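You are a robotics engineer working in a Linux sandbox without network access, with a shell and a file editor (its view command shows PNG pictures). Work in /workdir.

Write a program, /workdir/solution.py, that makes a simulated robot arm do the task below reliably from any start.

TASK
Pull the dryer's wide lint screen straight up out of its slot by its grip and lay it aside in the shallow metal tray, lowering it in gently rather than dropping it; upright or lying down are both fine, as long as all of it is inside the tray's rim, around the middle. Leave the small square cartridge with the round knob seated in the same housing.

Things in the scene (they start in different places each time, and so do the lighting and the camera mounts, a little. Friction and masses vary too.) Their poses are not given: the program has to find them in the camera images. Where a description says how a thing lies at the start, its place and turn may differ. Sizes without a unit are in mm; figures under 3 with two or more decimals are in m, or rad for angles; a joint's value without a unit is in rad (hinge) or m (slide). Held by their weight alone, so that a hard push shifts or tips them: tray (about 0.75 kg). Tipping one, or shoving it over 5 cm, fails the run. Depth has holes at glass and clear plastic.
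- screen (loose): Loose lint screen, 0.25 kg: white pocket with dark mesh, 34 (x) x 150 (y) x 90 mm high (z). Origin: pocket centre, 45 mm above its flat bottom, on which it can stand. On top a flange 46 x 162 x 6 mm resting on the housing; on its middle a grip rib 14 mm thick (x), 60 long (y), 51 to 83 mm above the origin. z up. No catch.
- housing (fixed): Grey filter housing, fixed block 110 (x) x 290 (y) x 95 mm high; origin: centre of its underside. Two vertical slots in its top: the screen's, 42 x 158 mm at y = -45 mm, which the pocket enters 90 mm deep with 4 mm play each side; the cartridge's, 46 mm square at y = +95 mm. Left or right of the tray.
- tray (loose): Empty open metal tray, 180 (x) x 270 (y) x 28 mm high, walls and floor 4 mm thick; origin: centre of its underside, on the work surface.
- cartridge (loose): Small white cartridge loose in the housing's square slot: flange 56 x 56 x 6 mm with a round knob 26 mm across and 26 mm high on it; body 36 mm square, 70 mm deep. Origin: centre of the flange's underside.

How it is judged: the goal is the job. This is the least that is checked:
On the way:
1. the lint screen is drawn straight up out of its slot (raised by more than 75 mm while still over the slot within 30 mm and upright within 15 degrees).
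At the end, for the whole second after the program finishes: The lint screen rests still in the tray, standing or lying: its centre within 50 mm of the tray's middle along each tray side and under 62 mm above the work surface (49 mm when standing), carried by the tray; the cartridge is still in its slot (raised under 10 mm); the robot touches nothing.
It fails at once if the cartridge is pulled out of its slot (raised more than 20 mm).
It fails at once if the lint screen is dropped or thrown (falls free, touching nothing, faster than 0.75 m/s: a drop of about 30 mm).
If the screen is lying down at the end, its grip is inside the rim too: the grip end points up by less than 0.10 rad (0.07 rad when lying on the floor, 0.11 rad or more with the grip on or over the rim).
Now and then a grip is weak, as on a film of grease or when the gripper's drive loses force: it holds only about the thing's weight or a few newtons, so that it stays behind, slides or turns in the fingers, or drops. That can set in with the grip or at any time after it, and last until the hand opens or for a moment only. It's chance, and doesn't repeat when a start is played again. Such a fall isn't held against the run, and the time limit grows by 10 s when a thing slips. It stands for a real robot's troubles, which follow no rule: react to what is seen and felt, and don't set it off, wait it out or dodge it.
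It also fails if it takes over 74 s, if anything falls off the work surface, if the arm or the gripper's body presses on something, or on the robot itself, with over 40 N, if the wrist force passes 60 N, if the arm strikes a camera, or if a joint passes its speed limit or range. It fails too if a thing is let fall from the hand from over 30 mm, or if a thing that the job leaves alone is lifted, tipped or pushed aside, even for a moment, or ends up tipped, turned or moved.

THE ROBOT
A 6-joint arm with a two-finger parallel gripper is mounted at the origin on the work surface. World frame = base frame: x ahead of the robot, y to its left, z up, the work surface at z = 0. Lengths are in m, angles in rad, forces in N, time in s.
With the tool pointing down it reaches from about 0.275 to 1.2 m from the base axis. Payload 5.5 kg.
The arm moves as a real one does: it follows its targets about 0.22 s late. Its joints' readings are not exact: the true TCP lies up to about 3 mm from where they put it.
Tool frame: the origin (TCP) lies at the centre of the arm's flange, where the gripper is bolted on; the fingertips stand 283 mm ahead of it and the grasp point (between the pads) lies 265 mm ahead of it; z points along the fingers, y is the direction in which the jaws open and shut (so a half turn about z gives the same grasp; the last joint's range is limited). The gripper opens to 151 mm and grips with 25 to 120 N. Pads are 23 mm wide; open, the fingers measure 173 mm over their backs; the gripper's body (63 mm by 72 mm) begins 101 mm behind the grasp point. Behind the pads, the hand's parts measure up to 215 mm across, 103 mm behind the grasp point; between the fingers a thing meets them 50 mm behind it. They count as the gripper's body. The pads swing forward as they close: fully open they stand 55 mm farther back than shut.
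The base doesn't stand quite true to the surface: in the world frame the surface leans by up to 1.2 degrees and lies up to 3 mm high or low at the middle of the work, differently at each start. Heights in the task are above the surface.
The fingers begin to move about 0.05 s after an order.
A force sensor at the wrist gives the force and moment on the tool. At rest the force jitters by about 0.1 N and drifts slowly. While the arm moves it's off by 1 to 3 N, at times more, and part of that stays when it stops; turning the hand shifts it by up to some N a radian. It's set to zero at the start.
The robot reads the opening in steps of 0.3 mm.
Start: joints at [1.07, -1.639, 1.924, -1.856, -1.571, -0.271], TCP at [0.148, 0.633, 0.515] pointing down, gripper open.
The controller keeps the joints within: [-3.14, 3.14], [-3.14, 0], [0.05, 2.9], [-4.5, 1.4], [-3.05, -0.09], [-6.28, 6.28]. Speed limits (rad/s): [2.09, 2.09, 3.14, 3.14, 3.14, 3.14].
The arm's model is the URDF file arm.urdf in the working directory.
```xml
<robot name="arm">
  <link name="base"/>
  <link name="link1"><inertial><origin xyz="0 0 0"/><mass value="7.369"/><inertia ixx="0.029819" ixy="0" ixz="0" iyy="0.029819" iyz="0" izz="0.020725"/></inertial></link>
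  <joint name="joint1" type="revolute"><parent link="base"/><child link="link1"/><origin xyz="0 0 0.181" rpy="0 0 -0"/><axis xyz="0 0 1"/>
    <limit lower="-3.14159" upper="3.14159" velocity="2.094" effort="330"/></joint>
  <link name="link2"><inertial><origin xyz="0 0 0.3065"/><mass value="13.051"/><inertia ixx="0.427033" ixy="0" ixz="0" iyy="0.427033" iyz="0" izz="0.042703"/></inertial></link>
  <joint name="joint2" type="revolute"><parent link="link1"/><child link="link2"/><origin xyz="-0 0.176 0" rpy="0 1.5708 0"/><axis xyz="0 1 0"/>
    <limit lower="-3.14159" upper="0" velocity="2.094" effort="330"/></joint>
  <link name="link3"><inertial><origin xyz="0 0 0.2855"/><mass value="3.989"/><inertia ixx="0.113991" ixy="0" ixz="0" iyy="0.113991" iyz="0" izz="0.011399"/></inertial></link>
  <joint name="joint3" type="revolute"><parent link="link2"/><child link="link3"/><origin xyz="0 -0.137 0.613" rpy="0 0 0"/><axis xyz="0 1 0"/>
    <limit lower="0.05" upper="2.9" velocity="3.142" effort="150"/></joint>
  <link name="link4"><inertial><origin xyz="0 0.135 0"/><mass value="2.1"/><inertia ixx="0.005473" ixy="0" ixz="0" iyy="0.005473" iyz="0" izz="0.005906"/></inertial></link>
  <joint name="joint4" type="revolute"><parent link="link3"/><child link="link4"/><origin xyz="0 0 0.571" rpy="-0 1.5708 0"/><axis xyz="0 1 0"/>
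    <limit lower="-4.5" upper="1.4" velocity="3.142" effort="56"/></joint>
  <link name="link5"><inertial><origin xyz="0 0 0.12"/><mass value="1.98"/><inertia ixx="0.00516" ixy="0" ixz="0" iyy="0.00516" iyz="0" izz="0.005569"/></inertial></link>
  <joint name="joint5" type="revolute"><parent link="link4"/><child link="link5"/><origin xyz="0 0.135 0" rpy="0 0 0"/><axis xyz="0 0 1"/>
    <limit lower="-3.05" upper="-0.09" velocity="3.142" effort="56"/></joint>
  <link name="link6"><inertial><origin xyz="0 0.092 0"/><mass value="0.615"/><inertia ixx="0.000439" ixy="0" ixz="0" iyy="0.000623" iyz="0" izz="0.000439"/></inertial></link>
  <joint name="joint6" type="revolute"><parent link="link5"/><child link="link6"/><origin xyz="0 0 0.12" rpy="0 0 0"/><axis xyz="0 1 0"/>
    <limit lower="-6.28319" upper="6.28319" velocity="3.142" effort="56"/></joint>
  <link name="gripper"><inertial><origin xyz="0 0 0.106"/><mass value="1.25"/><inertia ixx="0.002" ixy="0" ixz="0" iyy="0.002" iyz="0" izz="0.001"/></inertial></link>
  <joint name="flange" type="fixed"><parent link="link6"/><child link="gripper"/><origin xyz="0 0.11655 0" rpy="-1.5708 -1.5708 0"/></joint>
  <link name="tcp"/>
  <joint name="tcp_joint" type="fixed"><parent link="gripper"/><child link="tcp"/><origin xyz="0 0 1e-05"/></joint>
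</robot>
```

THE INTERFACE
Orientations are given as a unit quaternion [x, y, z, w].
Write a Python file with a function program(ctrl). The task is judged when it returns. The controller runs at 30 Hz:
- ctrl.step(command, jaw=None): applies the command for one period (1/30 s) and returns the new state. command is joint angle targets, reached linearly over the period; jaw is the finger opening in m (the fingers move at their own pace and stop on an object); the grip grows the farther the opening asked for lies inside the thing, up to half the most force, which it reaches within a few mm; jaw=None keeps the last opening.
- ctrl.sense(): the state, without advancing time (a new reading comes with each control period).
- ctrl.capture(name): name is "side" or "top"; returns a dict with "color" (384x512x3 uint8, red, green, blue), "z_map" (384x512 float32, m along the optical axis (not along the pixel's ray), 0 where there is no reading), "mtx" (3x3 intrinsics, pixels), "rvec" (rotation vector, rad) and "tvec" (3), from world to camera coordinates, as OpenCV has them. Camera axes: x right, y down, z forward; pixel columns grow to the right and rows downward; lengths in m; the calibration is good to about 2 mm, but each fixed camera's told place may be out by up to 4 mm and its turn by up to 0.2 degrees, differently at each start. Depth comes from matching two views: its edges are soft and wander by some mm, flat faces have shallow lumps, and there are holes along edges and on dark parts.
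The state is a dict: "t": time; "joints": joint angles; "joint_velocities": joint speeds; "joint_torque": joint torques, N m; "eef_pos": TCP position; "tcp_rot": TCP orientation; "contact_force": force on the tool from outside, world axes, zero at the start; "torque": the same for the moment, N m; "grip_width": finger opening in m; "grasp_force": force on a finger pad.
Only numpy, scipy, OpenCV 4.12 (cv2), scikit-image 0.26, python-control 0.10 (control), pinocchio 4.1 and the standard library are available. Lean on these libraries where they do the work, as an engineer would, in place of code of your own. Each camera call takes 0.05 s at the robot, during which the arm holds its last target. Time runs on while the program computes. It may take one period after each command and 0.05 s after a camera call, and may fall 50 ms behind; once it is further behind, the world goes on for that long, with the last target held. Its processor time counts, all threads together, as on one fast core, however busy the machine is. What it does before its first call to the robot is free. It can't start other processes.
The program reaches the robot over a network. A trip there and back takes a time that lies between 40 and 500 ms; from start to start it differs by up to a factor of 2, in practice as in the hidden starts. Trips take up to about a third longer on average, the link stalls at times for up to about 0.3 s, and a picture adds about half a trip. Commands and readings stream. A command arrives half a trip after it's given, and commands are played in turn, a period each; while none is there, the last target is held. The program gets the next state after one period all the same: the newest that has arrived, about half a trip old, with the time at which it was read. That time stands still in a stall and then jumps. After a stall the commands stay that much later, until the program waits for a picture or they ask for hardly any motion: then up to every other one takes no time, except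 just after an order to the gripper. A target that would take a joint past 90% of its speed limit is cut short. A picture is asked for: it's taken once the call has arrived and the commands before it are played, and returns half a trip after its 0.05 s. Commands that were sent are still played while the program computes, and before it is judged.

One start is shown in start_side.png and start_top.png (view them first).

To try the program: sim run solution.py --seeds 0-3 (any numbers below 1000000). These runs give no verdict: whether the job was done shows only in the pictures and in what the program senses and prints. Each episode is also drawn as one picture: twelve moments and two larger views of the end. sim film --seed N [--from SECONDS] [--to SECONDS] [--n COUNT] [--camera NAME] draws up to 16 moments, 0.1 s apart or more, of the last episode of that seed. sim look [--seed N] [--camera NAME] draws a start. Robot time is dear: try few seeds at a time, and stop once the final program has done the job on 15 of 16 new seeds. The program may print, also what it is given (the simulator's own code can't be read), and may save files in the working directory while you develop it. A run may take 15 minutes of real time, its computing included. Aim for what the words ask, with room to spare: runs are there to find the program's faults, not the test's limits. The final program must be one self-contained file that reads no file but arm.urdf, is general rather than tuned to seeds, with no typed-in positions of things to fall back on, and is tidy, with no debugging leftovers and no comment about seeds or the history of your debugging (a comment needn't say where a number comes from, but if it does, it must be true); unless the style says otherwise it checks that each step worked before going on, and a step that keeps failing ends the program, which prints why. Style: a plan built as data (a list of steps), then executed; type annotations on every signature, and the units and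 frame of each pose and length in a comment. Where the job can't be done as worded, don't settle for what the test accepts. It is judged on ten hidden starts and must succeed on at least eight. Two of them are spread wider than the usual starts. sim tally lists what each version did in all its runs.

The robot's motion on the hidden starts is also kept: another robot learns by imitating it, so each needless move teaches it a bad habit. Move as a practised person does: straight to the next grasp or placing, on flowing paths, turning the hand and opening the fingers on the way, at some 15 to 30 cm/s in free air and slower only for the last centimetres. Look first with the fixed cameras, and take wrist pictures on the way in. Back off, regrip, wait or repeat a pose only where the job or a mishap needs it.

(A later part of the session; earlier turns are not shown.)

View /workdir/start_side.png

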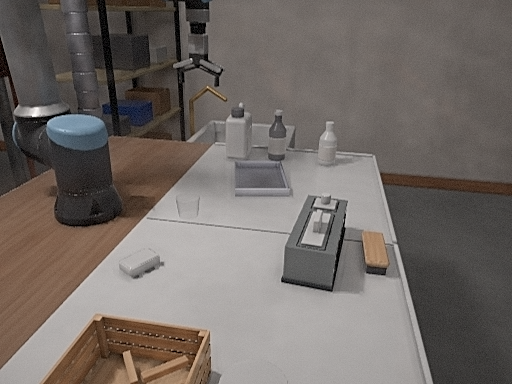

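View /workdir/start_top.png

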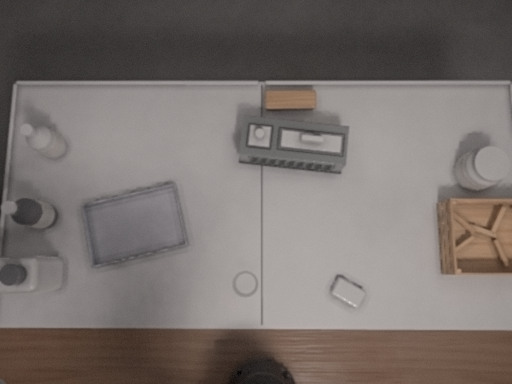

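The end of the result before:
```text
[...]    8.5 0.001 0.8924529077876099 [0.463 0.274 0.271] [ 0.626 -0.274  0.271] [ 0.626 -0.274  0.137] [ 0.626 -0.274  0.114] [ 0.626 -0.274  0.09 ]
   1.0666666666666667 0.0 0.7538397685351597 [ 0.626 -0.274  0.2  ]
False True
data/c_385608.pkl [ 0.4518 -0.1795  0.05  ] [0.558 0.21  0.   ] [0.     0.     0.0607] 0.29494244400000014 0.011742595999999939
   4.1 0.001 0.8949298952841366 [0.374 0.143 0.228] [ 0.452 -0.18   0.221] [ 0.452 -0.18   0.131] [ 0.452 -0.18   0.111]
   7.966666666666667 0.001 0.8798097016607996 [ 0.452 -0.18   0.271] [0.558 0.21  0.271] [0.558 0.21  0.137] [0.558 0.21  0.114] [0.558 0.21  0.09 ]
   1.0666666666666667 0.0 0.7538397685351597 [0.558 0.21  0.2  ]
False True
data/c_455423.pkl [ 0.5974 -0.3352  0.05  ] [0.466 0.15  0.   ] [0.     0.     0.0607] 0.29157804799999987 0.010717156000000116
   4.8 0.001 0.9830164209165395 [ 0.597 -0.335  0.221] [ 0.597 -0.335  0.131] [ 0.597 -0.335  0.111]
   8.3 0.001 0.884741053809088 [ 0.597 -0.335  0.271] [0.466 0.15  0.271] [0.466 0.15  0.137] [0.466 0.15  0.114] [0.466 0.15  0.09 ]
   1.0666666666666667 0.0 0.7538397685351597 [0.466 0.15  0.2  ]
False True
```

```bash
cd /workdir; cat > wrap.txt <<'E'

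import pickle
_program = program
class Spy:
    def __init__(s,c): s.c=c;s.L=[];s.P=[];s.s0=c.sense()
    def sense(s): return s.c.sense()
    def capture(s,k):
        p=s.c.capture(k);s.P.append((k,p));return p
    def step(s,q,j=None):
        st=s.c.step(q,HOOK(s,j));s.L.append((q,j,st));return st
HOOK=lambda s,j:j
def program(ctrl):
    s=Spy(ctrl)
    try:_program(s)
    finally:
        tag='%d'%(abs(s.P[0][1]['tvec'][0])*1e7);print('tag',tag)
        pickle.dump((s.L,s.P,s.s0),open('data/r_%s.pkl'%tag,'wb'))
E
cat > plot.py <<'E'
import sys,pickle,numpy as np,cv2
rows=[]
for tag in sys.argv[1:]:
    L,P,_=pickle.load(open('data/r_%s.pkl'%tag,'rb'));t=np.array([l[2]['t'] for l in L]);im=np.full((400,1800,3),255,'u1')
    X=lambda t_:(t_-t[0])/(t[-1]-t[0])*1750+30;Y=lambda v:310-v*4
    for v in range(-20,80,10):cv2.line(im,(0,Y(v)),(1800,Y(v)),(220,)*3);cv2.putText(im,str(v),(0,Y(v)),0,.4,(0,0,0))
    for k in range(int(t[0])+1,int(t[-1])+1):cv2.line(im,(int(X(k)),0),(int(X(k)),400),(220,)*3);cv2.putText(im,str(k),(int(X(k)),395),0,.4,(0,0,0))
    for i,(n,f,c) in enumerate([('Fx',lambda s:s['contact_force'][0],(0,0,255)),('Fy',lambda s:s['contact_force'][1],(0,160,0)),('Fz',lambda s:s['contact_force'][2],(255,0,0)),('grip',lambda s:s['grasp_force'],(200,0,200)),('w/2',lambda s:s['grip_width']*500,(0,150,255)),('z/4',lambda s:(s['eef_pos'][2]-.283)*250,(0,0,0))]):
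        cv2.polylines(im,[np.c_[X(t),Y(np.array([f(l[2]) for l in L]))].astype('i4')],False,c,1,cv2.LINE_AA);cv2.putText(im,n,(100+50*i,15),0,.5,c)
    cv2.putText(im,tag,(500,15),0,.5,(0,0,0));rows.append(im)
cv2.imwrite('a.png',np.vstack(rows))
E
cat solution.py wrap.txt > dev.py; sim run dev.py --seeds 1-4 | tee log; python3 plot.py $(awk '/tag/{print $2}' log)
```

View /workdir/a.png

```text
seed 1: ran (15.62 s, 0.3 s of it while the program computed)
  peaks (forces smoothed over 0.04 s; joint_speed as a share of its limit): {'wrist_N': 25.9, 'joint_speed': 0.36}
  printed:
    Done: the screen is seen resting in the tray.
    tag 455423
seed 2: ran (14.19 s, 0.3 s of it while the program computed)
  peaks (forces smoothed over 0.04 s; joint_speed as a share of its limit): {'wrist_N': 27.42, 'joint_speed': 0.33}
  printed:
    Done: the screen is seen resting in the tray.
    tag 142236
seed 3: ran (13.85 s, 0.3 s of it while the program computed)
  peaks (forces smoothed over 0.04 s; joint_speed as a share of its limit): {'wrist_N': 29.85, 'joint_speed': 0.38}
  printed:
    Done: the screen is seen resting in the tray.
    tag 385608
seed 4: ran (14.1 s, 0.3 s of it while the program computed)
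  peaks (forces smoothed over 0.04 s; joint_speed as a share of its limit): {'wrist_N': 20.41, 'joint_speed': 0.27}
  printed:
    Done: the screen is seen resting in the tray.
    tag 351331
seed 1 drawn, picture: /workdir/pics/film_11_1.png
seed 2 drawn, picture: /workdir/pics/film_11_2.png
seed 3 drawn, picture: /workdir/pics/film_11_3.png
seed 4 drawn, picture: /workdir/pics/film_11_4.png
4 run
```

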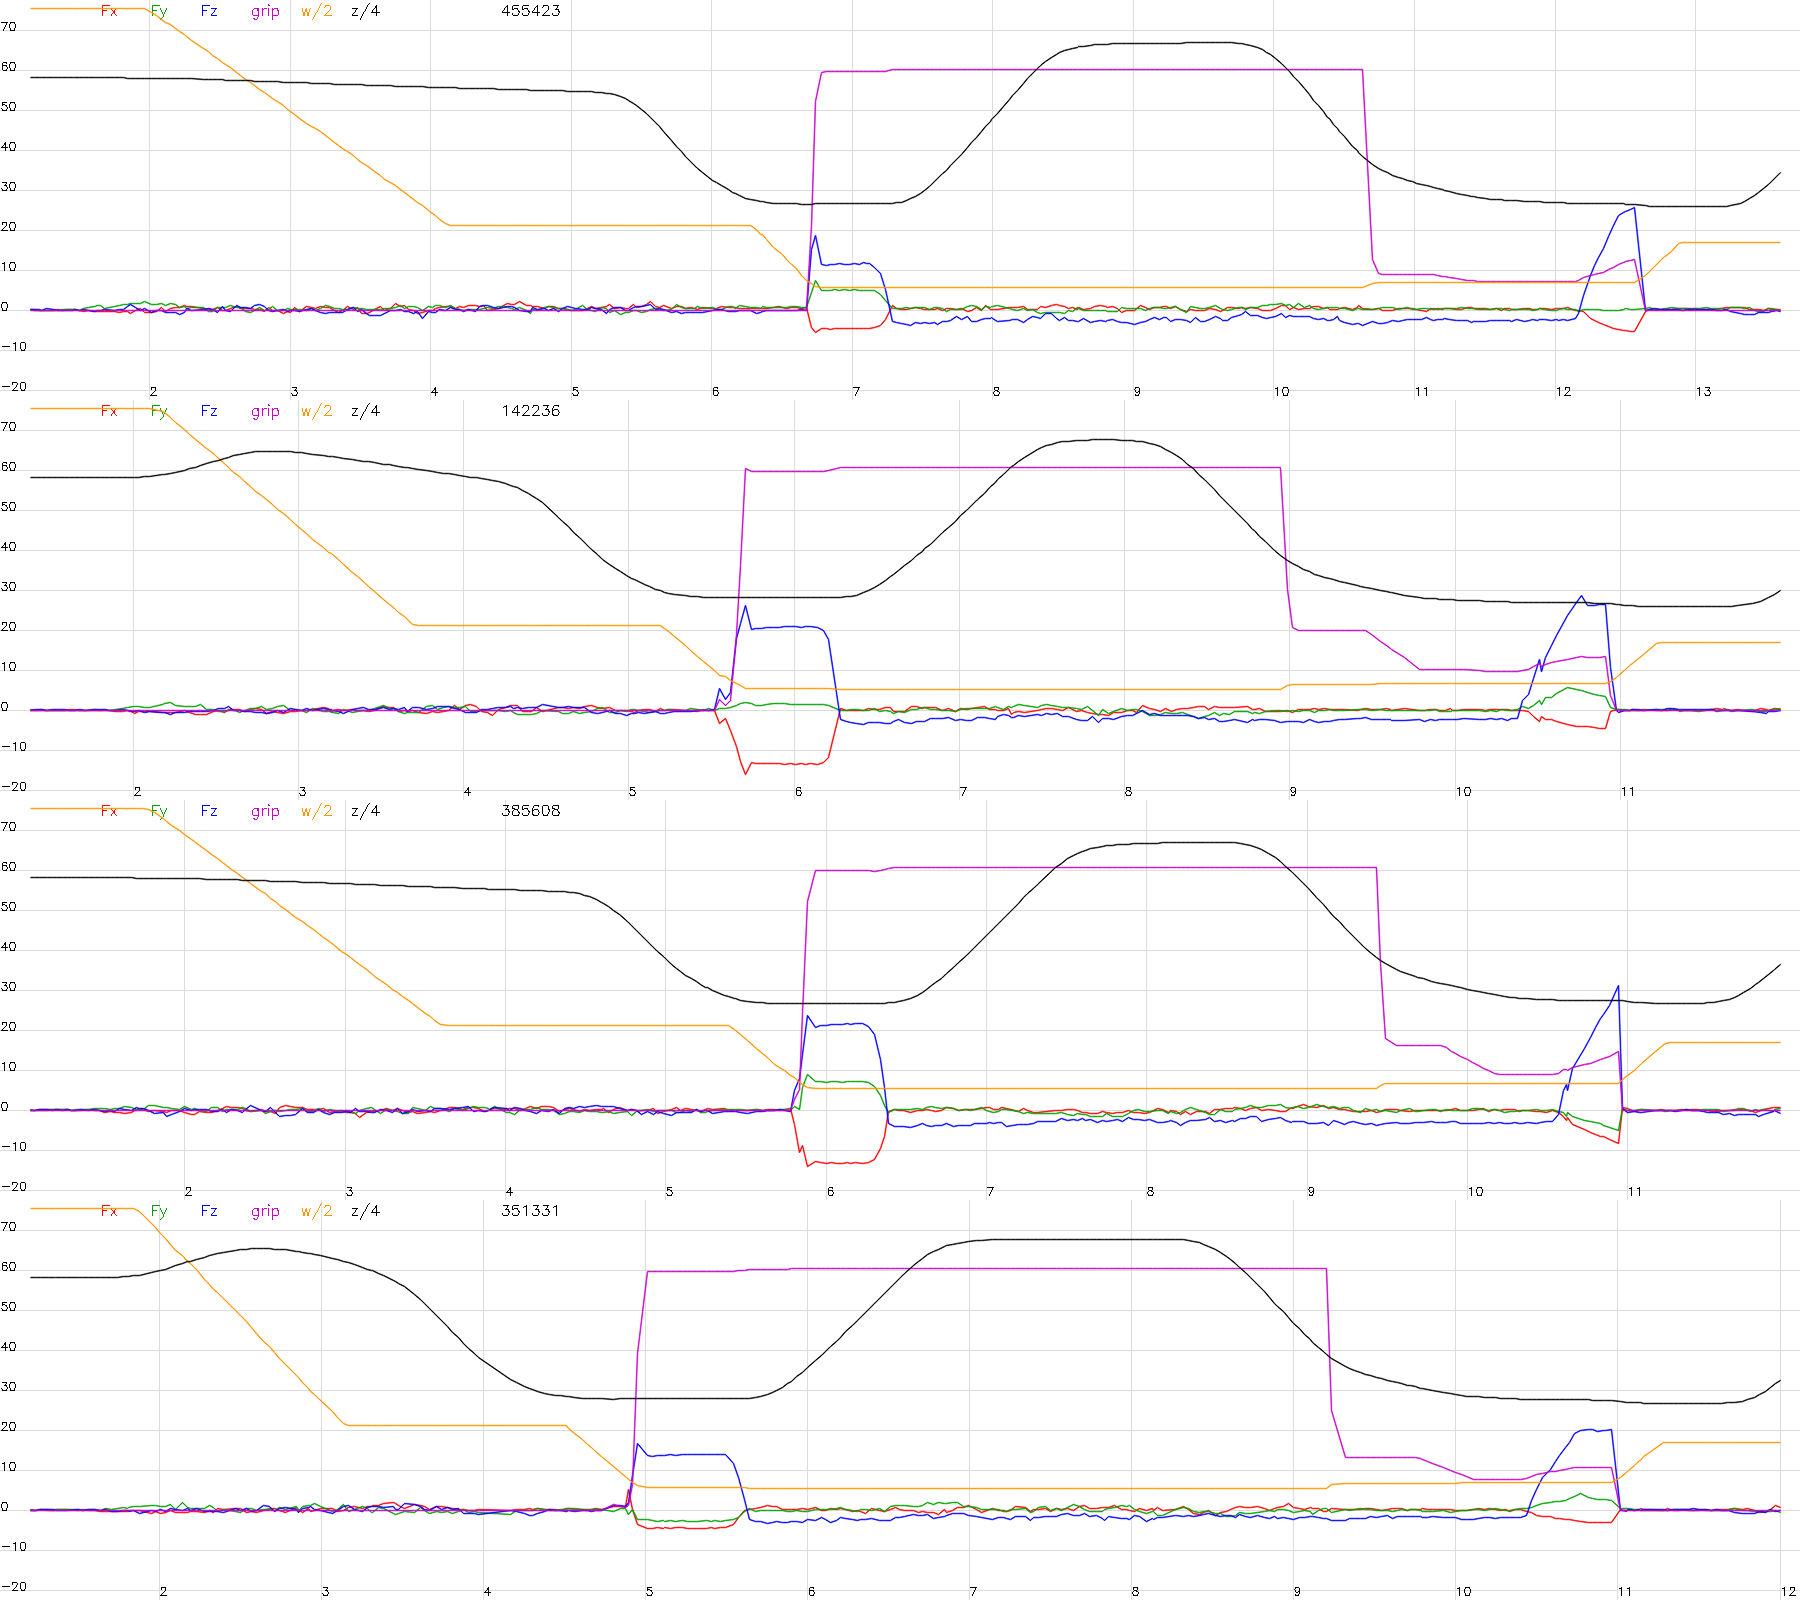

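```bash
cd /workdir; python3 - <<'E'
import pickle,glob,numpy as np
for f in glob.glob('data/r_*'):
    L=pickle.load(open(f,'rb'))[0];j=np.array([l[1] for l in L]);i=np.flatnonzero(j<.003)[-1]
    print(f,*['%.2f|%.2f %.1f;'%(L[k][1]*1e3,L[k][2]['grip_width']*1e3,L[k][2]['grasp_force']) for k in range(i+1,i+52,10)])
E
t(){ (cat solution.py wrap.txt; echo "$2") > dev.py; sim run dev.py --seeds $1 | tee -a log; }
rm log
OFF='_fs=find_seat
def find_seat(v,h):
    p=_fs(v,h);return pose_at(p.translation+[DX,DY,0],p.rotation)
'
t 2 "$OFF
DX,DY=.005,.004"
t 4 "$OFF
DX,DY=-.006,-.004"
DROP='
def HOOK(s,j):
    s.n=getattr(s,"n",0)+(j<.003)
    if N<s.n<N+9 and j<.003: return .0152
    return j
'
t 1 "$DROP
N=25"
t 5 "$DROP
N=92"
python3 plot.py $(awk '/tag/{print $2}' log)
```

View /workdir/a.png

```text
data/r_455423.pkl 13.53|11.05 60.1; 13.53|11.05 60.1; 13.60|13.68 8.9; 13.61|13.68 7.9; 13.54|13.68 7.1; 13.53|13.68 7.1;
data/r_385608.pkl 13.03|10.52 60.6; 13.03|10.52 60.6; 13.42|13.15 16.1; 13.44|13.41 9.8; 13.36|13.41 8.9; 27.36|13.41 12.1;
data/r_142236.pkl 12.77|10.26 60.6; 12.77|10.26 60.6; 13.13|12.89 19.8; 13.37|12.89 19.0; 13.41|13.41 10.0; 13.41|13.41 9.7;
data/r_351331.pkl 13.28|10.78 60.3; 13.28|10.78 60.3; 13.40|13.41 13.2; 13.57|13.41 13.2; 13.51|13.68 8.3; 13.57|13.68 7.7;
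seed 2: ran (34.48 s, 0.29 s of it while the program computed)
  peaks (forces smoothed over 0.04 s; joint_speed as a share of its limit): {'wrist_N': 52.34, 'joint_speed': 0.32}
  printed:
    At 7.0 s, draw the screen up and lower it into the tray: the hand is blocked.
    At 12.9 s, draw the screen up and lower it into the tray: the hand is blocked.
    At 18.8 s, draw the screen up and lower it into the tray: the hand is blocked.
    At 24.8 s, draw the screen up and lower it into the tray: the hand is blocked.
    At 30.6 s, draw the screen up and lower it into the tray: the hand is blocked.
    Stopped: the screen is not in the tray after 5 attempts.
    tag 142236
seed 2 drawn, picture: /workdir/pics/film_12_2.png
1 run
seed 4: ran (13.97 s, 0.28 s of it while the program computed)
  peaks (forces smoothed over 0.04 s; joint_speed as a share of its limit): {'wrist_N': 27.64, 'joint_speed': 0.28}
  printed:
    Done: the screen is seen resting in the tray.
    tag 351331
seed 4 drawn, picture: /workdir/pics/film_13_4.png
1 run
seed 1: ran (20.12 s, 0.29 s of it while the program computed)
  peaks (forces smoothed over 0.04 s; joint_speed as a share of its limit): {'wrist_N': 26.41, 'joint_speed': 0.36}
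  printed:
    At 8.3 s, draw the screen up and lower it into the tray: the screen slipped out of the fingers.
    Done: the screen is seen resting in the tray.
    tag 455423
seed 1 drawn, picture: /workdir/pics/film_14_1.png
1 run
seed 5: ran (26.51 s, 0.74 s of it while the program computed)
  peaks (forces smoothed over 0.04 s; joint_speed as a share of its limit): {'wrist_N': 26.33, 'joint_speed': 0.38}
  printed:
    At 10.4 s, draw the screen up and lower it into the tray: the screen slipped out of the fingers.
    Done: the screen is seen resting in the tray.
    tag 324933
seed 5 drawn, picture: /workdir/pics/film_15_5.png
1 run
```

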